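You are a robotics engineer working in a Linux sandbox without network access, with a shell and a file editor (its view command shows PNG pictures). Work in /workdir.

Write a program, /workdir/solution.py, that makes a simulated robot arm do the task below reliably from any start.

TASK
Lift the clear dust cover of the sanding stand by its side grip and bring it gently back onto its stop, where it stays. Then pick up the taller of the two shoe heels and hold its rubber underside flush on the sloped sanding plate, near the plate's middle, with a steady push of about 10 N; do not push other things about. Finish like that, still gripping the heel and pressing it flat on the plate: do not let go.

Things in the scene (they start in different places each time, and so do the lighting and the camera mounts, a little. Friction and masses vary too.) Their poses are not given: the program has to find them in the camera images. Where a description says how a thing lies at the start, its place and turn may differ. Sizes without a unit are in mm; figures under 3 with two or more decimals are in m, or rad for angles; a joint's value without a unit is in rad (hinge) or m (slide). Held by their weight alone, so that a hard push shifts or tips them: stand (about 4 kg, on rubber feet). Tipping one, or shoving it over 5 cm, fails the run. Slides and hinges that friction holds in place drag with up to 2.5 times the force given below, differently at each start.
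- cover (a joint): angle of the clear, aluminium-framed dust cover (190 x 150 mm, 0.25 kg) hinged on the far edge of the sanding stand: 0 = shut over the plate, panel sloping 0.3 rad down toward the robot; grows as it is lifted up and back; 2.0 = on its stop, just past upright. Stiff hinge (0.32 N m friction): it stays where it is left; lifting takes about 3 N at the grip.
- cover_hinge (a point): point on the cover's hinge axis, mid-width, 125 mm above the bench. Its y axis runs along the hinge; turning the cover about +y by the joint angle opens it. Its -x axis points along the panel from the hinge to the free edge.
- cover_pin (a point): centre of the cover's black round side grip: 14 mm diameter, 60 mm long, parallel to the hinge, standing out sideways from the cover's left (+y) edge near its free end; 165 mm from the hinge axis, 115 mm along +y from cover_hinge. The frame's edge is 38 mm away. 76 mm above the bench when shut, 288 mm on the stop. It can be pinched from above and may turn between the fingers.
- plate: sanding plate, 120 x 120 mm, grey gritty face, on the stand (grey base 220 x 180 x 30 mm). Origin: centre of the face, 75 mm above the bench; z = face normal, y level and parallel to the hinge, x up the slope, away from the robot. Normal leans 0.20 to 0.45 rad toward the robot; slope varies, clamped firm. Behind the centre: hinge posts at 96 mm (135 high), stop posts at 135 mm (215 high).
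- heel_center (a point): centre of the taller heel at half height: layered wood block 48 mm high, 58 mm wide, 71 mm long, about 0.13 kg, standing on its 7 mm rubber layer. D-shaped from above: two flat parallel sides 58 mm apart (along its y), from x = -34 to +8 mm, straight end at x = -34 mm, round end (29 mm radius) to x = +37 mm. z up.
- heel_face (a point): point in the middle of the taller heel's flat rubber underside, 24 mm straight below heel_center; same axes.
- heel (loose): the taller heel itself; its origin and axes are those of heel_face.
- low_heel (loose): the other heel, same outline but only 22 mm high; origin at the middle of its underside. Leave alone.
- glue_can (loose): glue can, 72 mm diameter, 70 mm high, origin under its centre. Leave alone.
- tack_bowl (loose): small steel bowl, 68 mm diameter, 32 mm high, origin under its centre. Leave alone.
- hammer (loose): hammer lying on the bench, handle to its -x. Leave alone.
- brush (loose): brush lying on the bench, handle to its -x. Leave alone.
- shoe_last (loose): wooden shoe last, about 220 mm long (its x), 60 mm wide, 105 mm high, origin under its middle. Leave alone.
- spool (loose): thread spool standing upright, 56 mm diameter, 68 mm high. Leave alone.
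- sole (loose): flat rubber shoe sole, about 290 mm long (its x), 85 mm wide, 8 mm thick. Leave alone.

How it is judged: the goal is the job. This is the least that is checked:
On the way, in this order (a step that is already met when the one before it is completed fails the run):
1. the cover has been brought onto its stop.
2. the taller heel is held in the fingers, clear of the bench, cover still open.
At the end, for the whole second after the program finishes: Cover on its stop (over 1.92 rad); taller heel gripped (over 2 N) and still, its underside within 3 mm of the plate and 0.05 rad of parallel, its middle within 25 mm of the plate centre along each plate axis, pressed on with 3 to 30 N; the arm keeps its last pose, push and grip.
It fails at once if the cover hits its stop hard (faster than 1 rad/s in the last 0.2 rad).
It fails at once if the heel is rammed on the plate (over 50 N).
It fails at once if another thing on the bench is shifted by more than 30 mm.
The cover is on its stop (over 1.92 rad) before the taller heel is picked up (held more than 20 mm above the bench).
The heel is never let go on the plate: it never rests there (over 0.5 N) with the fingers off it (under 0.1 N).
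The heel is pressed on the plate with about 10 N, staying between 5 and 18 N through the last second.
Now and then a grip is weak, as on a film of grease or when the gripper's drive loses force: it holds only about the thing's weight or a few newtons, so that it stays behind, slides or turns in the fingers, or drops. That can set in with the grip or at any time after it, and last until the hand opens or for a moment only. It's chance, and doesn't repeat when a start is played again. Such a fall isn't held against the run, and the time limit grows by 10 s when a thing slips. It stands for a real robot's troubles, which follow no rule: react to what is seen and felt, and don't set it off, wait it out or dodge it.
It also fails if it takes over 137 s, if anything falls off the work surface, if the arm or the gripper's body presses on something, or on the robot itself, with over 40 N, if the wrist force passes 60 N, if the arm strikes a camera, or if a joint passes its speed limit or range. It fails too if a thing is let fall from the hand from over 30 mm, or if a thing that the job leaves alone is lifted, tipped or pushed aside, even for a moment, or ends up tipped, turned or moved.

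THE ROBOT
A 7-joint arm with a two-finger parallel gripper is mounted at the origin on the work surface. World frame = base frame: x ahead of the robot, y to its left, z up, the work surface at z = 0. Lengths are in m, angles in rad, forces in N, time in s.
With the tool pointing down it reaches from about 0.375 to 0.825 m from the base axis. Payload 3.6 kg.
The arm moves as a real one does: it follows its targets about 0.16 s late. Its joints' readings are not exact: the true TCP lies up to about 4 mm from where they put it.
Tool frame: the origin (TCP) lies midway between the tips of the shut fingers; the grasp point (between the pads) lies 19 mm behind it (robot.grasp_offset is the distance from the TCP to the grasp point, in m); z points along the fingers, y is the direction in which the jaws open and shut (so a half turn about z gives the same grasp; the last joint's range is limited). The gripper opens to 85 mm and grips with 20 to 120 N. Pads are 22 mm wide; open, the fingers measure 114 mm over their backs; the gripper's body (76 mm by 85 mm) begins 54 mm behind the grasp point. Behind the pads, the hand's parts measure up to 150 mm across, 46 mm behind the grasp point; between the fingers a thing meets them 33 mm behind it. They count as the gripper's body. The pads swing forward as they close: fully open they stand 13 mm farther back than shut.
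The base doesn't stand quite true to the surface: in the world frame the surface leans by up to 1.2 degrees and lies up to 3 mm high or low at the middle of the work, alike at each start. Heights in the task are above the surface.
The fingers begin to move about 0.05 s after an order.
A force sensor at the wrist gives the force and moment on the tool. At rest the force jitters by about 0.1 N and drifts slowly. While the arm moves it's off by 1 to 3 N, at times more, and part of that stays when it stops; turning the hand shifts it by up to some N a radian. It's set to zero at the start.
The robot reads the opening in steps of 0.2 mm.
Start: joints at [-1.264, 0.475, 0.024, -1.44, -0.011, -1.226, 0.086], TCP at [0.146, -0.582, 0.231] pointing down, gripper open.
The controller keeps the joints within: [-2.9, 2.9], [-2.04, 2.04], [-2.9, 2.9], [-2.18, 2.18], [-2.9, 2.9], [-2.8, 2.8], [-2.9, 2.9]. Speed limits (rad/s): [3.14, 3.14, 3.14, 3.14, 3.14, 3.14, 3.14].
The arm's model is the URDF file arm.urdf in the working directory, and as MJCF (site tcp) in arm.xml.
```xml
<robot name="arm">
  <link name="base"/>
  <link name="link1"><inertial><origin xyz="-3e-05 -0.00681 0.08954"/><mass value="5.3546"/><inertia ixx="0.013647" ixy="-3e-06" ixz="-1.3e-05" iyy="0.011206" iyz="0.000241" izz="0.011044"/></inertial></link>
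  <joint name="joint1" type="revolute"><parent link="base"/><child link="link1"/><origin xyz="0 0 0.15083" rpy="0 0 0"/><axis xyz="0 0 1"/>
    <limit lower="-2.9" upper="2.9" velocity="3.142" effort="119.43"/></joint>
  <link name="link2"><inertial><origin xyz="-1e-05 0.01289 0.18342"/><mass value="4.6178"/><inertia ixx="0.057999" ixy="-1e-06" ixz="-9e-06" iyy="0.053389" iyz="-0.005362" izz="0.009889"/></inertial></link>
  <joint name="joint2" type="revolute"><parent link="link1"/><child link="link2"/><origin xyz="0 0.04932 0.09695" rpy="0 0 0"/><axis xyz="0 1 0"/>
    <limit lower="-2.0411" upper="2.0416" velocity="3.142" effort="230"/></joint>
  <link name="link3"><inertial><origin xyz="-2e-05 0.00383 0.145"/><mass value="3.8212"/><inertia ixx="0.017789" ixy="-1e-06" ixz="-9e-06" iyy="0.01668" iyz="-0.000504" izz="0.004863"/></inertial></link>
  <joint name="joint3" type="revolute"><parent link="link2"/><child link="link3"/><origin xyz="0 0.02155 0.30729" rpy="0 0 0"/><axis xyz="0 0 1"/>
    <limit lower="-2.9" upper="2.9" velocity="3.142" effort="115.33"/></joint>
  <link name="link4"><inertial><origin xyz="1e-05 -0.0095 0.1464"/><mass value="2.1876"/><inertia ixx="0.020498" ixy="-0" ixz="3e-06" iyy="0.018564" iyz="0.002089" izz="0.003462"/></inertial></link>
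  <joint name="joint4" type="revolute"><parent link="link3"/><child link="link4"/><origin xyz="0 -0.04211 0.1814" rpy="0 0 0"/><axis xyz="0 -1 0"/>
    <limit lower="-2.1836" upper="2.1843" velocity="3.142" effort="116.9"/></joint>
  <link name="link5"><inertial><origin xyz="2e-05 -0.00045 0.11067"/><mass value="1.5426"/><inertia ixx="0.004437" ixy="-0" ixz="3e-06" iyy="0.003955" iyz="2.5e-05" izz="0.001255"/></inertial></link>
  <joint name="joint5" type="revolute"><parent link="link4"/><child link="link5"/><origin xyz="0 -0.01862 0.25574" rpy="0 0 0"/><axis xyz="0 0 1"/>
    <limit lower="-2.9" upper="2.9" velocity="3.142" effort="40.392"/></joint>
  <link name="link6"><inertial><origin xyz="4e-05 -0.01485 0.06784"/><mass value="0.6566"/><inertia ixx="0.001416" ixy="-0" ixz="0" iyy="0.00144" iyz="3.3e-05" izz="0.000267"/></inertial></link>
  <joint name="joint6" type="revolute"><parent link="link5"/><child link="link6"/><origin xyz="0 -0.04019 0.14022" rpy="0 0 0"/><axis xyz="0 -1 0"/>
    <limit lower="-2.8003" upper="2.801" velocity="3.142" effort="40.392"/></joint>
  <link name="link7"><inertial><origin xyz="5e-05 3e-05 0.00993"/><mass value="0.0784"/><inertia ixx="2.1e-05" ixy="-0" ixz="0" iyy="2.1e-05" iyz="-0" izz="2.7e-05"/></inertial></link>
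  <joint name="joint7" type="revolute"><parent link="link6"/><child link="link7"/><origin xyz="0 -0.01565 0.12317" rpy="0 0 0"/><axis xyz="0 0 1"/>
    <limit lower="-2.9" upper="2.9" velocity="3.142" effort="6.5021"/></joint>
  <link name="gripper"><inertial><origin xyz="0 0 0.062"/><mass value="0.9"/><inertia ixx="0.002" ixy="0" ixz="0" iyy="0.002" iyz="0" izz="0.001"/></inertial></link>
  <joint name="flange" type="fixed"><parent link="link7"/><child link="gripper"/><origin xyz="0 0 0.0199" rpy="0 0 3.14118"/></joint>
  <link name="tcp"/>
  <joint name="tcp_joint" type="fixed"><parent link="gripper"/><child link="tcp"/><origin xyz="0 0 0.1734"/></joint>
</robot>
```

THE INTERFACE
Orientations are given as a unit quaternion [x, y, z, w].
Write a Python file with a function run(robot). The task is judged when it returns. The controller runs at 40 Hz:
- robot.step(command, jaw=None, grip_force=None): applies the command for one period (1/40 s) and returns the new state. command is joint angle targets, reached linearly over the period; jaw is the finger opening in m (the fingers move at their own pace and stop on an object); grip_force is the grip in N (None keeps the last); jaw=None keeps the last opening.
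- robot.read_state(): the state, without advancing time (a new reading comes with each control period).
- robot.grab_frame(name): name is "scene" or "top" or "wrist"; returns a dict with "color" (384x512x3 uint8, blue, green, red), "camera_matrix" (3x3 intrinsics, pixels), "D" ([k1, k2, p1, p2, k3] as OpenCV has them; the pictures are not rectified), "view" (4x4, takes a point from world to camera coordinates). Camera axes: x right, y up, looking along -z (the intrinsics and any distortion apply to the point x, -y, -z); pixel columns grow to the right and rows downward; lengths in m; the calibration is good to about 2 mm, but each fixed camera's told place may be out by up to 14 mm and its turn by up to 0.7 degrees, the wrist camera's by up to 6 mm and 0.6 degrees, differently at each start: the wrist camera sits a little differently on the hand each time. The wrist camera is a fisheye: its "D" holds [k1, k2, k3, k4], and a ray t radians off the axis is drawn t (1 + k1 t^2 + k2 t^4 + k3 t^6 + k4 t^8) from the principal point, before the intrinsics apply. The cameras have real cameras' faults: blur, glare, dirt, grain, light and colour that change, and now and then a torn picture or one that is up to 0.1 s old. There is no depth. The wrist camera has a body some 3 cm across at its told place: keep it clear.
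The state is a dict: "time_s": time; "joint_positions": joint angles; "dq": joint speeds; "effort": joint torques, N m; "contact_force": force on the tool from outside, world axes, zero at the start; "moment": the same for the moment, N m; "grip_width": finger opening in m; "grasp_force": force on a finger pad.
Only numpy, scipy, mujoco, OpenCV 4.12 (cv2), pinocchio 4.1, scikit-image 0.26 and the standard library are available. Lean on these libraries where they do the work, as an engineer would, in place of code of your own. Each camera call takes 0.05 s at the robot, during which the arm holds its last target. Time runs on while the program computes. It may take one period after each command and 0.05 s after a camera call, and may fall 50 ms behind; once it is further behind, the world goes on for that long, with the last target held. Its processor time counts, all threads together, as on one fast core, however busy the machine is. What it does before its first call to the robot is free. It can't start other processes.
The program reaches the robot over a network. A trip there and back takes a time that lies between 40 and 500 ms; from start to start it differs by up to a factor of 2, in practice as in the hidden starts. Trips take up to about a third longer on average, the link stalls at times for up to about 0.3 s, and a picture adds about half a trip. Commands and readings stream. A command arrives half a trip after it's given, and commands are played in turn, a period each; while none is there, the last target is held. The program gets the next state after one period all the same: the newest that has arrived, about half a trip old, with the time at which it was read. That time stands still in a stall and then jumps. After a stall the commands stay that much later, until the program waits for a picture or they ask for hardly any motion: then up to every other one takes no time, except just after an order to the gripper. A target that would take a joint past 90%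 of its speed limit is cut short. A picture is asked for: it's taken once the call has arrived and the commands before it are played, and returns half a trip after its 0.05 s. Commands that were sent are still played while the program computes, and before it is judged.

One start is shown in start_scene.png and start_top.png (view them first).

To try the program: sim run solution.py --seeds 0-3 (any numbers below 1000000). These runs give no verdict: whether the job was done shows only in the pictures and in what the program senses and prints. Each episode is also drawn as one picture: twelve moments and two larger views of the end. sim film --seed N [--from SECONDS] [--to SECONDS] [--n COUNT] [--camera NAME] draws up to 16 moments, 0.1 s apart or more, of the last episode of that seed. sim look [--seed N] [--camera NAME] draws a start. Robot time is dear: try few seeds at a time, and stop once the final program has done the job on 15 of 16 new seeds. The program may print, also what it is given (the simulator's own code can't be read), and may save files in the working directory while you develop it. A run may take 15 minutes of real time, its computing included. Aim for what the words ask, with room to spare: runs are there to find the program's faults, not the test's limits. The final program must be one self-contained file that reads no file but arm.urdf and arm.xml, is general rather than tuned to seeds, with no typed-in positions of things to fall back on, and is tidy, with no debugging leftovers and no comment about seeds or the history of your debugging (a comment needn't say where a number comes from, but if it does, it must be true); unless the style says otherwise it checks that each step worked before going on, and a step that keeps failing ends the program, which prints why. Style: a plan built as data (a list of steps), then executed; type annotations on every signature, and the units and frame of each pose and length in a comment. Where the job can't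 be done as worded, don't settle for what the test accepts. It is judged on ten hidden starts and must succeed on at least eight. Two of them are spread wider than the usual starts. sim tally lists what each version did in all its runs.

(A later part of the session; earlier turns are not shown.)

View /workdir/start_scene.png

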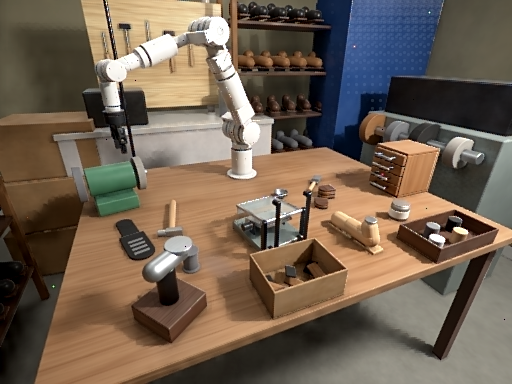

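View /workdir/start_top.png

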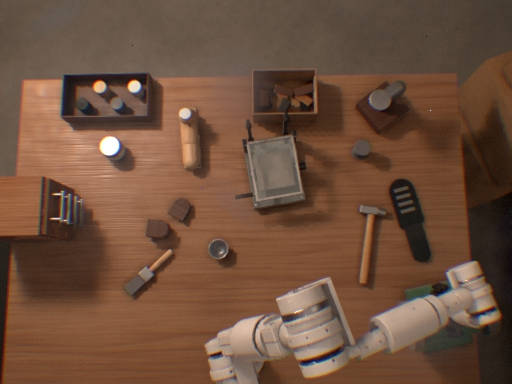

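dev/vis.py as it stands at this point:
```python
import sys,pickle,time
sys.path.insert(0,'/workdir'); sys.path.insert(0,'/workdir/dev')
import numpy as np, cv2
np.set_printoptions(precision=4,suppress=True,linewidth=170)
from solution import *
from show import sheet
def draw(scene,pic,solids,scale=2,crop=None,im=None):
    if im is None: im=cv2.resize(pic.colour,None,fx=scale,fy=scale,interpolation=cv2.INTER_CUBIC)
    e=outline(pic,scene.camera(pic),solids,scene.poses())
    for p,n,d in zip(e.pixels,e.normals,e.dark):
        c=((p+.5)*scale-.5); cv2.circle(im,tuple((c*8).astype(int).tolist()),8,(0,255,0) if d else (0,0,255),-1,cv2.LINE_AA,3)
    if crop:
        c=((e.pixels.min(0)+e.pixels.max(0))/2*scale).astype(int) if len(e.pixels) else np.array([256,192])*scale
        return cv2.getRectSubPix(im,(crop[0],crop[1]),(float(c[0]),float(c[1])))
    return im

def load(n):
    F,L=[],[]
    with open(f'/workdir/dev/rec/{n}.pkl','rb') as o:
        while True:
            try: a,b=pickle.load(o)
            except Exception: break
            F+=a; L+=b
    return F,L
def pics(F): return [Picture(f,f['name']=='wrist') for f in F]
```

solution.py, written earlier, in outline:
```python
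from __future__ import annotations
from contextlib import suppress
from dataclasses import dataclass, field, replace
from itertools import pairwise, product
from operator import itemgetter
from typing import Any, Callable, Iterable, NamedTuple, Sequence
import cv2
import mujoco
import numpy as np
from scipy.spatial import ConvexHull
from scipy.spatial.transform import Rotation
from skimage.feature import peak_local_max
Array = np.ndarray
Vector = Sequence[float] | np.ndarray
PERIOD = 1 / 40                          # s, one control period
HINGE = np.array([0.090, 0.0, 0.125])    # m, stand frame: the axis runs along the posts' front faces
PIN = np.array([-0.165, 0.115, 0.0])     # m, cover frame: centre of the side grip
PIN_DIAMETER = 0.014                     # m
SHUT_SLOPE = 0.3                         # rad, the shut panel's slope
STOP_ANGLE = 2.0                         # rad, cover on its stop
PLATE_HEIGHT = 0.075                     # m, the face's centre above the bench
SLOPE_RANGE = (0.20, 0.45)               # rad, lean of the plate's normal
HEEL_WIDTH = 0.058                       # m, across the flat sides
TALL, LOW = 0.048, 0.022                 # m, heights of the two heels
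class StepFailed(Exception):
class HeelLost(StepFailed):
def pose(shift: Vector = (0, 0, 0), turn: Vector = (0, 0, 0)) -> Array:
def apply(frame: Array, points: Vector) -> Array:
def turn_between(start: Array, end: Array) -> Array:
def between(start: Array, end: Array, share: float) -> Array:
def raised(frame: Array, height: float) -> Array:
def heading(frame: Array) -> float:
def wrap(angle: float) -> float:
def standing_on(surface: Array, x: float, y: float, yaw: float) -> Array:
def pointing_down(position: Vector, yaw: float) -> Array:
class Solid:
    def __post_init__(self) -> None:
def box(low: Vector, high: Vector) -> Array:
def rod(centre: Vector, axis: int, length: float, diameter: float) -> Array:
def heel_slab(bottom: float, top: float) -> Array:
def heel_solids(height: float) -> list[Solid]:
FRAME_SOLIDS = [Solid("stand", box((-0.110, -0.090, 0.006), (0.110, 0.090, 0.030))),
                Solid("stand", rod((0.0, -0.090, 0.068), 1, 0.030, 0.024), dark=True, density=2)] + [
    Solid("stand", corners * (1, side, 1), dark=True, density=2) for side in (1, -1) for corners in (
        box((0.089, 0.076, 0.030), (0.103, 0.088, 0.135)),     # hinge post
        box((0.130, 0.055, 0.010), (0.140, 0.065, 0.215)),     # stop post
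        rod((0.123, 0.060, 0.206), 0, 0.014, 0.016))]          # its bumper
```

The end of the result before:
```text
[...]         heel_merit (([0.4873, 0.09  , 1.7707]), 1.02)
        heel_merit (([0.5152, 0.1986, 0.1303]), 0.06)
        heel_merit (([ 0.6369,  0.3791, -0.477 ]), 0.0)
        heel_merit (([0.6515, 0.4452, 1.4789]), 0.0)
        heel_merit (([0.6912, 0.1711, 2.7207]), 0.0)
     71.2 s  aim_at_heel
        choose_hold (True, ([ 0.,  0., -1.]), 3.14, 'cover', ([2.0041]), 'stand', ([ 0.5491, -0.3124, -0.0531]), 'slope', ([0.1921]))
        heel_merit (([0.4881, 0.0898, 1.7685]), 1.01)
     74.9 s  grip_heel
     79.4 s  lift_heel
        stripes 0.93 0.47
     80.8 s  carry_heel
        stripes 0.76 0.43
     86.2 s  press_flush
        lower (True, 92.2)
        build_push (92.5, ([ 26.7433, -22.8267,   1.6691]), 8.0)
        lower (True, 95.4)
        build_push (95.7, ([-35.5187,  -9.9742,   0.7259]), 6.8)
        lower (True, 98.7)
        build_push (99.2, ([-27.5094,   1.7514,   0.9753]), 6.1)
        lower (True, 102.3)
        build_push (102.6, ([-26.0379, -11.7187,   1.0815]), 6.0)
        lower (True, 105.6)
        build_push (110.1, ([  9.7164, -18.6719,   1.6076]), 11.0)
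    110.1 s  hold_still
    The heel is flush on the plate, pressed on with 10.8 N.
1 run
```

```bash
cd /workdir && cat > dev/t_reach.py <<'E'
from vis import *
import solution as S, collections
from multiprocessing import Pool
class Fake:
    grasp_offset=0.019
    def __init__(s): s.q=np.array([-1.264,0.475,0.024,-1.44,-0.011,-1.226,0.086]); s.t=0; s.w=0.085; s.Q=[]; s.v=0
    def read_state(s): return dict(time_s=s.t,joint_positions=s.q,dq=np.zeros(7),contact_force=np.zeros(3),moment=np.zeros(3),grip_width=s.w,grasp_force=68)
    def step(s,q,jaw=None,grip_force=None):
        s.v=max(s.v,np.abs(q-s.q).max()*40); s.q=q; s.t+=.025; s.Q.append(q)
        if jaw is not None: s.w=max(jaw,0.057 if grip_force==60 else 0.013)
        return s.read_state()
S.Arm.picture=lambda s,c='wrist':None
def one(k):
    r=np.random.default_rng(k)
    while True:
        st=(r.uniform(.42,.67),r.uniform(-.37,.02),r.uniform(-.35,.35)); h=(r.uniform(.36,.67),r.uniform(.1,.5),r.uniform(-np.pi,np.pi))
        if h[1]-st[1]>0.2 and np.hypot(*h[:2])<0.76 and np.hypot(*st[:2])<0.72: break
    sc=Scene().changed(stand=st,heel=h,cover=r.uniform(0,.4),slope=r.uniform(.2,.45)); R=Fake(); job=Job(Arm(R),0.019,scene=sc); stage='locate'
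    try:
        S.fit_stand=lambda s,p:(s,1); locate_stand(job)
        stage='pin'; grip_pin(job); stage='swing'; swing_cover(job); job.scene=job.scene.changed(cover=2.0); release_pin(job)
        stage='cover'; job.arm.glide(raised(job.arm.target,CRUISE_HEIGHT)); look(job,over_stand(job,(0.01,0,0.14)),Viewpoint(np.pi/2+0.2,0.55,0.46))
        stage='plate'; look(job,over_stand(job,(0,0,0.1)),Viewpoint(0.3,-0.45,0.44))
        stage='find'; job.areas=[np.array(h[:2])+r.uniform(-.08,.08,2)]; S.heel_guesses=lambda s,p,a:[s]; S.heel_merit=lambda g,p,a:(g,1.0); find_heel(job)
        stage='aim'; aim_at_heel(job)
        class St:
            def __init__(s,*a):pass
            def match(s,p):return 1,0
        S.Stripes=St; stage='grip'; job.arm.open(0.072); grip_heel(job); lift_heel(job); stage='carry'; carry_heel(job)
        stage='press'; job.arm.glide(press_pose(job,job.hold,job.spin,0,(0,0.04)));job.arm.glide(press_pose(job,job.hold,job.spin,0,(0,-0.04)))
        stage='back'; carry(job,lifted(job,job.home@job.hold)); stage='ok'
    except StepFailed as e: stage+=': '+str(e)
    return stage,np.round(st,2),np.round(h,2),round(float(sc.values['slope'][0]),2),round(R.t,1),round(R.v,2)
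if __name__=='__main__':
    with Pool(4) as p: A=p.map(one,range(300))
    for a in A:
        if a[0]!='ok': print(a)
    print(collections.Counter(a[0] for a in A),max(a[4] for a in A),max(a[5] for a in A))
E
time python3 dev/t_reach.py
```

```text
('carry: no clear way to carry the heel', array([ 0.44, -0.28,  0.21]), array([ 0.54,  0.14, -0.42]), 0.24, 32.2, np.float64(1.67))
('aim: none of the candidates proves to be the taller heel, within reach', array([0.53, 0.01, 0.28]), array([ 0.62,  0.26, -0.04]), 0.22, 27.1, np.float64(1.62))
('carry: no clear way to carry the heel', array([ 0.43, -0.3 ,  0.34]), array([0.45, 0.34, 3.04]), 0.25, 32.3, np.float64(1.7))
('aim: none of the candidates proves to be the taller heel, within reach', array([ 0.42, -0.03, -0.18]), array([0.56, 0.29, 1.81]), 0.42, 26.3, np.float64(1.53))
('find: no viewpoint within reach', array([ 0.58, -0.07,  0.01]), array([ 0.59,  0.45, -0.01]), 0.21, 24.3, np.float64(1.44))
('aim: none of the candidates proves to be the taller heel, within reach', array([ 0.42, -0.09, -0.12]), array([0.65, 0.14, 1.05]), 0.37, 26.2, np.float64(1.38))
('carry: no clear way to carry the heel', array([ 0.48, -0.17, -0.29]), array([ 0.54,  0.13, -0.28]), 0.23, 32.8, np.float64(1.9))
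('aim: none of the candidates proves to be the taller heel, within reach', array([ 0.5 , -0.26, -0.13]), array([ 0.36,  0.11, -1.71]), 0.43, 26.3, np.float64(1.41))
('carry: no clear way to carry the heel', array([ 0.49, -0.11,  0.14]), array([0.5 , 0.29, 1.51]), 0.44, 32.4, np.float64(1.91))
('find: no viewpoint within reach', array([ 0.52, -0.28,  0.28]), array([0.64, 0.41, 1.84]), 0.29, 25.5, np.float64(1.55))
('aim: none of the candidates proves to be the taller heel, within reach', array([ 0.42, -0.01,  0.2 ]), array([0.46, 0.37, 1.46]), 0.23, 27.5, np.float64(1.44))
('find: no viewpoint within reach', array([0.45, 0.01, 0.35]), array([0.66, 0.35, 3.13]), 0.34, 25.5, np.float64(1.5))
("press: the path leaves the arm's reach", array([ 0.44, -0.17, -0.15]), array([0.51, 0.24, 0.84]), 0.26, 39.6, np.float64(1.96))
('aim: none of the candidates proves to be the taller heel, within reach', array([ 0.56, -0.16, -0.3 ]), array([ 0.37,  0.14, -1.16]), 0.26, 25.5, np.float64(1.45))
('pin: the side grip is out of reach', array([ 0.42, -0.14,  0.27]), array([ 0.58,  0.42, -1.65]), 0.3, 5.9, np.float64(1.62))
('pin: the side grip is out of reach', array([ 0.43, -0.26,  0.33]), array([ 0.6 ,  0.27, -2.81]), 0.25, 5.8, np.float64(1.69))
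('aim: none of the candidates proves to be the taller heel, within reach', array([ 0.49, -0.14,  0.13]), array([0.36, 0.16, 1.51]), 0.38, 26.8, np.float64(1.52))
('back: no clear way to carry the heel', array([ 0.54, -0.18, -0.23]), array([ 0.48,  0.44, -0.97]), 0.44, 40.5, np.float64(1.67))
('pin: the side grip is out of reach', array([ 0.42, -0.17,  0.29]), array([0.67, 0.26, 2.67]), 0.43, 5.9, np.float64(1.65))
('carry: no clear way to carry the heel', array([ 0.42, -0.28,  0.15]), array([ 0.49,  0.46, -1.57]), 0.22, 35.9, np.float64(1.9))
('aim: none of the candidates proves to be the taller heel, within reach', array([ 0.44, -0.03, -0.06]), array([ 0.4 ,  0.38, -1.17]), 0.36, 27.5, np.float64(1.45))
('carry: no clear way to carry the heel', array([ 0.54, -0.03,  0.23]), array([ 0.65,  0.22, -1.08]), 0.39, 33.1, np.float64(1.52))
('back: no clear way to carry the heel', array([ 0.48, -0.25,  0.2 ]), array([ 0.58,  0.41, -1.8 ]), 0.44, 43.6, np.float64(2.15))
("back: the path leaves the arm's reach", array([ 0.51, -0.18, -0.11]), array([ 0.37,  0.31, -2.28]), 0.43, 41.4, np.float64(1.38))
('back: no clear way to carry the heel', array([ 0.47, -0.19,  0.29]), array([ 0.44,  0.23, -1.  ]), 0.41, 39.5, np.float64(2.46))
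('aim: none of the candidates proves to be the taller heel, within reach', array([ 0.43, -0.09, -0.3 ]), array([ 0.63,  0.32, -2.43]), 0.37, 27.8, np.float64(1.52))
('aim: none of the candidates proves to be the taller heel, within reach', array([ 0.43, -0.04, -0.28]), array([ 0.41,  0.18, -1.14]), 0.2, 25.0, np.float64(1.6))
('pin: the side grip is out of reach', array([ 0.43, -0.28,  0.32]), array([0.37, 0.23, 2.57]), 0.4, 5.8, np.float64(1.69))
Counter({'ok': 272, 'aim: none of the candidates proves to be the taller heel, within reach': 10, 'carry: no clear way to carry the heel': 6, 'pin: the side grip is out of reach': 4, 'find: no viewpoint within reach': 3, 'back: no clear way to carry the heel': 3, "press: the path leaves the arm's reach": 1, "back: the path leaves the arm's reach": 1}) 52.7 2.52

real	1m17.890s
user	4m34.064s
sys	0m0.219s
```

```bash
cd /workdir && cat > dev/t3.py <<'E'
from t_reach import *
import t_reach
_pass=S.passable
def dbg(job,route,gap):
    tools=[between(a,b,s) for a,b in pairwise(route) for s in np.linspace(0,1,16)]
    c=clearance(job.scene,tools,HAND_AND_HEEL); j=job.arm.joints; why='ok'
    for i,t in enumerate(tools):
        n=job.arm.kinematics.follow(t,j,rounds=12)
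        if n is None: why='ik%d %s'%(i,j.round(2)); break
        j=n
    LOG.append('   route%d clear %.3f/%.3f %s'%(len(route),c,gap,why)); return _pass(job,route,gap)
S.passable=dbg
_ch=S.choose_hold
def ch(job):
    r=_ch(job)
    if r: LOG.append('   hold %s spin %.2f'%(job.hold[:3,2].round(2),job.spin)); return r
    P=job.scene.poses(); K=job.arm.kinematics
    for pitch,flip in product((0,.16,-.16,.32,-.32),(0,np.pi)):
        hold=(pose(HEEL_GRASP,(0,0,flip))@pose(turn=(0,pitch,0))@pointing_down((0,0,0),0)@pose((0,0,.019))); g=P['heel']@hold
        way=[g@HOVER,pose(0.18*P['heel'][:3,2])@g,g]; tools=[between(a,b,s) for a,b in pairwise(way) for s in np.linspace(0,1,6)]
        T=[press_pose(job,hold,flip,gap,(0,t)) for gap,t in ((0,-.06),(0,.06),(.03,0),(.06,0))]
        LOG.append('   p %.2f f %.1f pickclear %.3f ik %s | pressclear %.3f ik %s'%(pitch,flip,clearance(job.scene,tools),[int(K.solve(t) is not None) for t in way],clearance(job.scene,T),[int(K.solve(t,.03) is not None) for t in T]))
    return r
S.choose_hold=ch
def two(k):
    global LOG; LOG=[]; r=one(k); return k,r,LOG
with Pool(4) as p:
    for k,r,l in p.map(two,range(300)):
        if r[0][:3] in ('aim','car','bac','pre'): print(k,r); print('\n'.join(l if len(l)<12 else l[:1]+l[-19::4]))
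E
python3 dev/t3.py
```

```text
3 ('carry: no clear way to carry the heel', array([ 0.44, -0.28,  0.21]), array([ 0.54,  0.14, -0.42]), 0.24, 32.2, np.float64(1.67))
   hold [ 0. -0. -1.] spin 0.00
   route2 clear -0.019/0.020 ok
   route3 clear 0.026/0.020 ik12 [ 0.2   0.19 -0.09 -2.15  0.01 -0.72  0.3 ]
   route3 clear 0.029/0.020 ik9 [ 0.16  0.2  -0.06 -2.13  0.01 -0.68  0.18]
   route3 clear 0.029/0.020 ik12 [ 0.23  0.19 -0.14 -2.14  0.04 -0.81  0.49]
   route3 clear 0.029/0.020 ik9 [ 0.28  0.18 -0.09 -2.15  0.   -0.74  0.44]
5 ('aim: none of the candidates proves to be the taller heel, within reach', array([0.53, 0.01, 0.28]), array([ 0.62,  0.26, -0.04]), 0.22, 27.1, np.float64(1.62))
   p 0.00 f 0.0 pickclear -0.006 ik [1, 1, 1] | pressclear 0.018 ik [1, 1, 1, 1]
   p 0.00 f 3.1 pickclear -0.006 ik [1, 1, 1] | pressclear 0.013 ik [1, 1, 1, 1]
   p 0.16 f 0.0 pickclear -0.006 ik [1, 1, 1] | pressclear 0.001 ik [1, 1, 1, 1]
   p 0.16 f 3.1 pickclear -0.007 ik [1, 1, 1] | pressclear -0.008 ik [1, 1, 1, 1]
   p -0.16 f 0.0 pickclear -0.002 ik [1, 1, 1] | pressclear 0.018 ik [1, 1, 1, 1]
   p -0.16 f 3.1 pickclear 0.007 ik [1, 1, 1] | pressclear 0.017 ik [1, 1, 1, 1]
   p 0.32 f 0.0 pickclear 0.011 ik [1, 1, 1] | pressclear -0.016 ik [1, 1, 1, 1]
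   p 0.32 f 3.1 pickclear -0.002 ik [1, 1, 1] | pressclear -0.026 ik [1, 1, 1, 1]
   p -0.32 f 0.0 pickclear -0.002 ik [1, 1, 1] | pressclear 0.018 ik [0, 1, 0, 0]
   p -0.32 f 3.1 pickclear 0.011 ik [0, 1, 1] | pressclear 0.017 ik [0, 1, 1, 1]
31 ('carry: no clear way to carry the heel', array([ 0.43, -0.3 ,  0.34]), array([0.45, 0.34, 3.04]), 0.25, 32.3, np.float64(1.7))
   hold [ 0.  0. -1.] spin 3.14
   route2 clear -0.006/0.019 ok
   route3 clear 0.021/0.019 ik9 [ 0.52  0.2  -0.13 -2.13  0.02 -0.74  0.37]
   route3 clear 0.021/0.019 ik7 [ 0.55  0.22 -0.11 -2.11 -0.   -0.71  0.37]
   route3 clear 0.021/0.019 ik10 [ 0.49  0.18 -0.18 -2.16  0.04 -0.81  0.39]
   route3 clear 0.021/0.019 ik7 [ 0.63  0.21 -0.12 -2.12  0.01 -0.77  0.52]
34 ('aim: none of the candidates proves to be the taller heel, within reach', array([ 0.42, -0.03, -0.18]), array([0.56, 0.29, 1.81]), 0.42, 26.3, np.float64(1.53))
   p 0.00 f 0.0 pickclear 0.097 ik [1, 1, 1] | pressclear 0.016 ik [0, 0, 0, 0]
   p 0.00 f 3.1 pickclear 0.101 ik [1, 1, 1] | pressclear 0.018 ik [0, 0, 0, 0]
   p 0.16 f 0.0 pickclear 0.137 ik [1, 1, 1] | pressclear 0.016 ik [0, 0, 0, 0]
   p 0.16 f 3.1 pickclear 0.074 ik [1, 1, 1] | pressclear 0.019 ik [0, 0, 0, 0]
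   p -0.16 f 0.0 pickclear 0.049 ik [1, 1, 1] | pressclear 0.017 ik [0, 0, 0, 0]
   p -0.16 f 3.1 pickclear 0.120 ik [1, 1, 1] | pressclear 0.018 ik [0, 0, 0, 0]
   p 0.32 f 0.0 pickclear 0.158 ik [1, 1, 1] | pressclear 0.016 ik [0, 0, 0, 0]
   p 0.32 f 3.1 pickclear 0.032 ik [1, 1, 1] | pressclear 0.006 ik [0, 1, 0, 0]
   p -0.32 f 0.0 pickclear 0.003 ik [1, 1, 1] | pressclear 0.017 ik [0, 0, 0, 0]
   p -0.32 f 3.1 pickclear 0.141 ik [1, 1, 1] | pressclear 0.018 ik [0, 0, 0, 0]
53 ('aim: none of the candidates proves to be the taller heel, within reach', array([ 0.42, -0.09, -0.12]), array([0.65, 0.14, 1.05]), 0.37, 26.2, np.float64(1.38))
   p 0.00 f 0.0 pickclear 0.019 ik [1, 1, 1] | pressclear 0.017 ik [0, 0, 0, 0]
   p 0.00 f 3.1 pickclear 0.031 ik [1, 1, 1] | pressclear 0.018 ik [0, 0, 0, 0]
   p 0.16 f 0.0 pickclear 0.054 ik [1, 1, 1] | pressclear 0.017 ik [0, 0, 0, 0]
   p 0.16 f 3.1 pickclear -0.004 ik [1, 1, 1] | pressclear 0.018 ik [0, 0, 0, 0]
   p -0.16 f 0.0 pickclear -0.004 ik [1, 1, 1] | pressclear 0.016 ik [0, 0, 0, 0]
   p -0.16 f 3.1 pickclear 0.049 ik [1, 1, 1] | pressclear 0.018 ik [0, 0, 0, 0]
   p 0.32 f 0.0 pickclear 0.080 ik [1, 1, 1] | pressclear 0.008 ik [0, 1, 0, 1]
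   p 0.32 f 3.1 pickclear -0.025 ik [1, 1, 1] | pressclear -0.002 ik [0, 1, 1, 1]
   p -0.32 f 0.0 pickclear -0.027 ik [1, 1, 1] | pressclear 0.016 ik [0, 0, 0, 0]
   p -0.32 f 3.1 pickclear 0.059 ik [1, 1, 1] | pressclear 0.018 ik [0, 0, 0, 0]
54 ('carry: no clear way to carry the heel', array([ 0.48, -0.17, -0.29]), array([ 0.54,  0.13, -0.28]), 0.23, 32.8, np.float64(1.9))
   hold [ 0.  0. -1.] spin 3.14
   route2 clear 0.014/0.015 ik2 [ 0.3   0.46  0.02 -1.73 -0.04 -0.97 -2.73]
   route3 clear 0.016/0.015 ik5 [ 0.29  0.45  0.06 -1.74 -0.08 -0.97 -2.88]
   route3 clear 0.017/0.015 ik3 [ 0.3   0.45  0.06 -1.75 -0.08 -0.96 -2.88]
   route3 clear 0.017/0.015 ik18 [ 0.27  0.35 -0.02 -1.91 -0.02 -0.89 -2.8 ]
   route3 clear 0.017/0.015 ik5 [ 0.32  0.42  0.05 -1.8  -0.08 -0.95 -2.86]
76 ('aim: none of the candidates proves to be the taller heel, within reach', array([ 0.5 , -0.26, -0.13]), array([ 0.36,  0.11, -1.71]), 0.43, 26.3, np.float64(1.41))
   p 0.00 f 0.0 pickclear 0.159 ik [1, 1, 0] | pressclear 0.016 ik [1, 1, 1, 1]
   p 0.00 f 3.1 pickclear 0.200 ik [1, 1, 0] | pressclear 0.018 ik [1, 1, 1, 1]
   p 0.16 f 0.0 pickclear 0.140 ik [1, 1, 0] | pressclear 0.016 ik [1, 1, 1, 1]
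   p 0.16 f 3.1 pickclear 0.211 ik [1, 1, 0] | pressclear 0.019 ik [1, 1, 1, 1]
   p -0.16 f 0.0 pickclear 0.179 ik [1, 1, 0] | pressclear 0.017 ik [1, 1, 1, 1]
   p -0.16 f 3.1 pickclear 0.185 ik [1, 1, 0] | pressclear 0.018 ik [1, 1, 1, 1]
   p 0.32 f 0.0 pickclear 0.124 ik [1, 1, 0] | pressclear 0.016 ik [1, 1, 1, 1]
   p 0.32 f 3.1 pickclear 0.213 ik [1, 1, 0] | pressclear 0.007 ik [1, 1, 1, 1]
   p -0.32 f 0.0 pickclear 0.202 ik [1, 1, 0] | pressclear 0.017 ik [0, 0, 0, 0]
   p -0.32 f 3.1 pickclear 0.155 ik [1, 1, 0] | pressclear 0.018 ik [0, 0, 1, 1]
103 ('carry: no clear way to carry the heel', array([ 0.49, -0.11,  0.14]), array([0.5 , 0.29, 1.51]), 0.44, 32.4, np.float64(1.91))
   hold [ 0.08  0.   -1.  ] spin 3.14
   route2 clear 0.011/0.020 ik12 [ 0.05  0.2   0.06 -2.15 -0.09 -0.53  0.52]
   route3 clear 0.029/0.020 ik17 [ 0.46  0.2  -0.01 -2.16 -0.15 -0.64  1.32]
   route3 clear 0.029/0.020 ik10 [ 0.48  0.22  0.02 -2.15 -0.22 -0.6   1.25]
   route3 clear 0.029/0.020 ik24 [ 0.24  0.18 -0.09 -2.16 -0.04 -0.64  0.99]
   route3 clear 0.029/0.020 ik11 [ 0.59  0.21 -0.03 -2.13 -0.08 -0.71  1.67]
150 ('aim: none of the candidates proves to be the taller heel, within reach', array([ 0.42, -0.01,  0.2 ]), array([0.46, 0.37, 1.46]), 0.23, 27.5, np.float64(1.44))
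   p 0.00 f 0.0 pickclear 0.117 ik [1, 1, 1] | pressclear 0.018 ik [0, 0, 0, 0]
   p 0.00 f 3.1 pickclear 0.102 ik [1, 1, 1] | pressclear 0.015 ik [0, 0, 0, 0]
   p 0.16 f 0.0 pickclear 0.163 ik [1, 1, 1] | pressclear 0.004 ik [0, 1, 0, 1]
   p 0.16 f 3.1 pickclear 0.084 ik [1, 1, 1] | pressclear -0.006 ik [0, 1, 1, 1]
   p -0.16 f 0.0 pickclear 0.061 ik [1, 1, 1] | pressclear 0.018 ik [0, 0, 0, 0]
   p -0.16 f 3.1 pickclear 0.122 ik [1, 1, 1] | pressclear 0.017 ik [0, 0, 0, 0]
   p 0.32 f 0.0 pickclear 0.185 ik [1, 1, 1] | pressclear -0.015 ik [1, 1, 1, 1]
   p 0.32 f 3.1 pickclear 0.050 ik [1, 1, 1] | pressclear -0.026 ik [1, 1, 1, 1]
   p -0.32 f 0.0 pickclear 0.019 ik [1, 1, 1] | pressclear 0.018 ik [0, 0, 0, 0]
   p -0.32 f 3.1 pickclear 0.143 ik [1, 1, 1] | pressclear 0.017 ik [0, 0, 0, 0]
173 ("press: the path leaves the arm's reach", array([ 0.44, -0.17, -0.15]), array([0.51, 0.24, 0.84]), 0.26, 39.6, np.float64(1.96))
   hold [ 0.08  0.   -1.  ] spin 3.14
   route2 clear -0.003/0.009 ok
   route3 clear 0.010/0.009 ok
175 ('aim: none of the candidates proves to be the taller heel, within reach', array([ 0.56, -0.16, -0.3 ]), array([ 0.37,  0.14, -1.16]), 0.26, 25.5, np.float64(1.45))
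   p 0.00 f 0.0 pickclear 0.105 ik [1, 1, 0] | pressclear 0.018 ik [1, 1, 1, 1]
   p 0.00 f 3.1 pickclear 0.114 ik [1, 1, 0] | pressclear 0.015 ik [1, 1, 1, 1]
   p 0.16 f 0.0 pickclear 0.090 ik [1, 1, 0] | pressclear 0.011 ik [1, 1, 1, 1]
   p 0.16 f 3.1 pickclear 0.122 ik [1, 1, 0] | pressclear -0.001 ik [1, 1, 1, 1]
   p -0.16 f 0.0 pickclear 0.117 ik [1, 1, 0] | pressclear 0.018 ik [1, 1, 1, 1]
   p -0.16 f 3.1 pickclear 0.101 ik [1, 1, 0] | pressclear 0.018 ik [1, 1, 1, 1]
   p 0.32 f 0.0 pickclear 0.072 ik [1, 1, 1] | pressclear -0.010 ik [1, 1, 1, 1]
   p 0.32 f 3.1 pickclear 0.130 ik [1, 1, 0] | pressclear -0.021 ik [1, 1, 1, 1]
   p -0.32 f 0.0 pickclear 0.126 ik [1, 1, 0] | pressclear 0.017 ik [0, 1, 0, 0]
   p -0.32 f 3.1 pickclear 0.089 ik [1, 1, 1] | pressclear 0.018 ik [1, 1, 1, 0]
209 ('aim: none of the candidates proves to be the taller heel, within reach', array([ 0.49, -0.14,  0.13]), array([0.36, 0.16, 1.51]), 0.38, 26.8, np.float64(1.52))
   p 0.00 f 0.0 pickclear 0.120 ik [1, 1, 0] | pressclear 0.016 ik [1, 1, 1, 1]
   p 0.00 f 3.1 pickclear 0.105 ik [1, 1, 0] | pressclear 0.018 ik [1, 1, 1, 1]
   p 0.16 f 0.0 pickclear 0.116 ik [1, 1, 0] | pressclear 0.017 ik [1, 1, 1, 1]
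   p 0.16 f 3.1 pickclear 0.090 ik [1, 1, 0] | pressclear 0.018 ik [1, 1, 1, 1]
   p -0.16 f 0.0 pickclear 0.104 ik [1, 1, 0] | pressclear 0.016 ik [0, 1, 0, 0]
   p -0.16 f 3.1 pickclear 0.124 ik [1, 1, 0] | pressclear 0.018 ik [0, 1, 0, 0]
   p 0.32 f 0.0 pickclear 0.137 ik [1, 1, 0] | pressclear 0.009 ik [1, 1, 1, 1]
   p 0.32 f 3.1 pickclear 0.072 ik [1, 1, 0] | pressclear -0.002 ik [1, 1, 1, 1]
   p -0.32 f 0.0 pickclear 0.105 ik [1, 1, 0] | pressclear 0.016 ik [0, 0, 0, 0]
   p -0.32 f 3.1 pickclear 0.137 ik [1, 1, 0] | pressclear 0.018 ik [0, 0, 0, 0]
227 ('back: no clear way to carry the heel', array([ 0.54, -0.18, -0.23]), array([ 0.48,  0.44, -0.97]), 0.44, 40.5, np.float64(1.67))
   hold [ 0. -0. -1.] spin 0.00
   route2 clear 0.026/0.020 ik0 [-0.26  0.4   0.02 -2.16 -0.03 -0.1   0.02]
   route3 clear 0.026/0.020 ik0 [-0.26  0.4   0.02 -2.16 -0.03 -0.1   0.02]
   route3 clear 0.026/0.020 ik0 [-0.26  0.4   0.02 -2.16 -0.03 -0.1   0.02]
   route3 clear 0.026/0.020 ik0 [-0.26  0.4   0.02 -2.16 -0.03 -0.1   0.02]
   route3 clear 0.026/0.020 ik0 [-0.26  0.4   0.02 -2.16 -0.03 -0.1   0.02]
239 ('carry: no clear way to carry the heel', array([ 0.42, -0.28,  0.15]), array([ 0.49,  0.46, -1.57]), 0.22, 35.9, np.float64(1.9))
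   hold [ 0. -0. -1.] spin 0.00
   route2 clear 0.004/0.020 ok
   route3 clear 0.021/0.020 ik12 [ 0.52  0.2  -0.14 -2.15 -0.05 -0.73  1.36]
   route3 clear 0.024/0.020 ik9 [ 0.59  0.22 -0.06 -2.12 -0.12 -0.71  1.27]
   route3 clear 0.024/0.020 ik12 [ 0.59  0.21 -0.26 -2.13  0.07 -0.81  1.86]
   route3 clear 0.024/0.020 ik10 [ 0.71  0.19 -0.14 -2.16 -0.05 -0.76  1.66]
242 ('aim: none of the candidates proves to be the taller heel, within reach', array([ 0.44, -0.03, -0.06]), array([ 0.4 ,  0.38, -1.17]), 0.36, 27.5, np.float64(1.45))
   p 0.00 f 0.0 pickclear 0.179 ik [1, 1, 1] | pressclear 0.017 ik [0, 0, 0, 0]
   p 0.00 f 3.1 pickclear 0.174 ik [1, 1, 1] | pressclear 0.018 ik [0, 0, 0, 0]
   p 0.16 f 0.0 pickclear 0.150 ik [1, 1, 1] | pressclear 0.017 ik [0, 0, 0, 0]
   p 0.16 f 3.1 pickclear 0.211 ik [1, 1, 1] | pressclear 0.017 ik [0, 0, 0, 0]
   p -0.16 f 0.0 pickclear 0.198 ik [1, 1, 1] | pressclear 0.016 ik [0, 0, 0, 0]
   p -0.16 f 3.1 pickclear 0.120 ik [1, 1, 1] | pressclear 0.018 ik [0, 0, 0, 0]
   p 0.32 f 0.0 pickclear 0.109 ik [1, 1, 1] | pressclear 0.006 ik [0, 1, 1, 1]
   p 0.32 f 3.1 pickclear 0.231 ik [1, 1, 1] | pressclear -0.005 ik [1, 1, 1, 1]
   p -0.32 f 0.0 pickclear 0.218 ik [1, 1, 1] | pressclear 0.016 ik [0, 0, 0, 0]
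   p -0.32 f 3.1 pickclear 0.078 ik [1, 1, 1] | pressclear 0.018 ik [0, 0, 0, 0]
243 ('carry: no clear way to carry the heel', array([ 0.54, -0.03,  0.23]), array([ 0.65,  0.22, -1.08]), 0.39, 33.1, np.float64(1.52))
   hold [ 0.08 -0.   -1.  ] spin 0.00
   route2 clear -0.021/0.020 ik13 [ 0.03  0.25  0.11 -2.14 -0.16 -0.36  0.32]
   route3 clear 0.007/0.020 ik19 [ 0.66  0.26 -0.11 -2.15 -0.35 -0.52  1.19]
   route3 clear 0.001/0.020 ik11 [ 0.55  0.29 -0.07 -2.11 -0.35 -0.46  1.  ]
   route3 clear -0.009/0.020 ik24 [ 0.5   0.23 -0.13 -2.16 -0.24 -0.54  1.05]
   route3 clear 0.002/0.020 ik13 [ 0.75  0.25 -0.11 -2.13 -0.28 -0.63  1.43]
246 ('back: no clear way to carry the heel', array([ 0.48, -0.25,  0.2 ]), array([ 0.58,  0.41, -1.8 ]), 0.44, 43.6, np.float64(2.15))
   hold [ 0. -0. -1.] spin 0.00
   route2 clear 0.024/0.020 ik2 [-0.78  0.21  0.3  -2.14  0.47 -0.46 -0.95]
   route3 clear 0.026/0.020 ik3 [-0.83  0.2   0.3  -2.15  0.5  -0.48 -1.03]
   route3 clear 0.026/0.020 ik4 [-0.68  0.19  0.18 -2.16  0.37 -0.45 -0.6 ]
   route3 clear 0.026/0.020 ik3 [-0.92  0.21  0.35 -2.15  0.57 -0.51 -1.25]
   route3 clear 0.026/0.020 ik2 [-0.9   0.22  0.32 -2.13  0.53 -0.52 -1.17]
264 ("back: the path leaves the arm's reach", array([ 0.51, -0.18, -0.11]), array([ 0.37,  0.31, -2.28]), 0.43, 41.4, np.float64(1.38))
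   hold [ 0.  0. -1.] spin 3.14
   route2 clear 0.029/0.020 ok
   route2 clear 0.025/0.020 ok
266 ('back: no clear way to carry the heel', array([ 0.47, -0.19,  0.29]), array([ 0.44,  0.23, -1.  ]), 0.41, 39.5, np.float64(2.46))
   hold [ 0. -0. -1.] spin 0.00
   route2 clear 0.012/0.020 ik2 [-0.57  0.2   0.1  -2.15  0.52 -0.53 -1.08]
   route3 clear 0.026/0.020 ik2 [-0.63  0.21  0.12 -2.14  0.56 -0.55 -1.21]
   route3 clear 0.026/0.020 ik3 [-0.55  0.19  0.07 -2.15  0.47 -0.53 -0.97]
   route3 clear 0.026/0.020 ik2 [-0.67  0.21  0.13 -2.14  0.59 -0.56 -1.3 ]
   route3 clear 0.026/0.020 ik2 [-0.64  0.2   0.11 -2.14  0.56 -0.56 -1.23]
274 ('aim: none of the candidates proves to be the taller heel, within reach', array([ 0.43, -0.09, -0.3 ]), array([ 0.63,  0.32, -2.43]), 0.37, 27.8, np.float64(1.52))
   p 0.00 f 0.0 pickclear 0.206 ik [0, 0, 0] | pressclear 0.017 ik [0, 0, 0, 0]
   p 0.00 f 3.1 pickclear 0.198 ik [1, 1, 1] | pressclear 0.018 ik [0, 0, 0, 0]
   p 0.16 f 0.0 pickclear 0.190 ik [0, 0, 0] | pressclear 0.017 ik [0, 0, 0, 0]
   p 0.16 f 3.1 pickclear 0.255 ik [1, 1, 1] | pressclear 0.018 ik [0, 0, 0, 0]
   p -0.16 f 0.0 pickclear 0.223 ik [0, 0, 0] | pressclear 0.016 ik [0, 0, 0, 0]
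   p -0.16 f 3.1 pickclear 0.156 ik [1, 1, 1] | pressclear 0.018 ik [0, 0, 0, 0]
   p 0.32 f 0.0 pickclear 0.157 ik [0, 0, 0] | pressclear 0.009 ik [0, 1, 1, 1]
   p 0.32 f 3.1 pickclear 0.274 ik [0, 1, 1] | pressclear -0.002 ik [0, 1, 1, 1]
   p -0.32 f 0.0 pickclear 0.243 ik [0, 0, 0] | pressclear 0.016 ik [0, 0, 0, 0]
   p -0.32 f 3.1 pickclear 0.125 ik [1, 1, 1] | pressclear 0.018 ik [0, 0, 0, 0]
279 ('aim: none of the candidates proves to be the taller heel, within reach', array([ 0.43, -0.04, -0.28]), array([ 0.41,  0.18, -1.14]), 0.2, 25.0, np.float64(1.6))
   p 0.00 f 0.0 pickclear 0.053 ik [1, 1, 1] | pressclear 0.018 ik [0, 0, 0, 0]
   p 0.00 f 3.1 pickclear 0.053 ik [1, 1, 1] | pressclear 0.009 ik [0, 0, 0, 0]
   p 0.16 f 0.0 pickclear 0.045 ik [1, 1, 1] | pressclear -0.000 ik [0, 1, 1, 1]
   p 0.16 f 3.1 pickclear 0.059 ik [1, 1, 1] | pressclear -0.010 ik [0, 1, 1, 1]
   p -0.16 f 0.0 pickclear 0.059 ik [1, 1, 1] | pressclear 0.018 ik [0, 0, 0, 0]
   p -0.16 f 3.1 pickclear 0.047 ik [1, 1, 1] | pressclear 0.017 ik [0, 0, 0, 0]
   p 0.32 f 0.0 pickclear 0.023 ik [1, 1, 1] | pressclear -0.019 ik [1, 1, 1, 1]
   p 0.32 f 3.1 pickclear 0.064 ik [1, 1, 0] | pressclear -0.024 ik [1, 1, 1, 1]
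   p -0.32 f 0.0 pickclear 0.064 ik [1, 1, 0] | pressclear 0.018 ik [0, 0, 0, 0]
   p -0.32 f 3.1 pickclear 0.009 ik [1, 1, 1] | pressclear 0.017 ik [0, 0, 0, 0]
```

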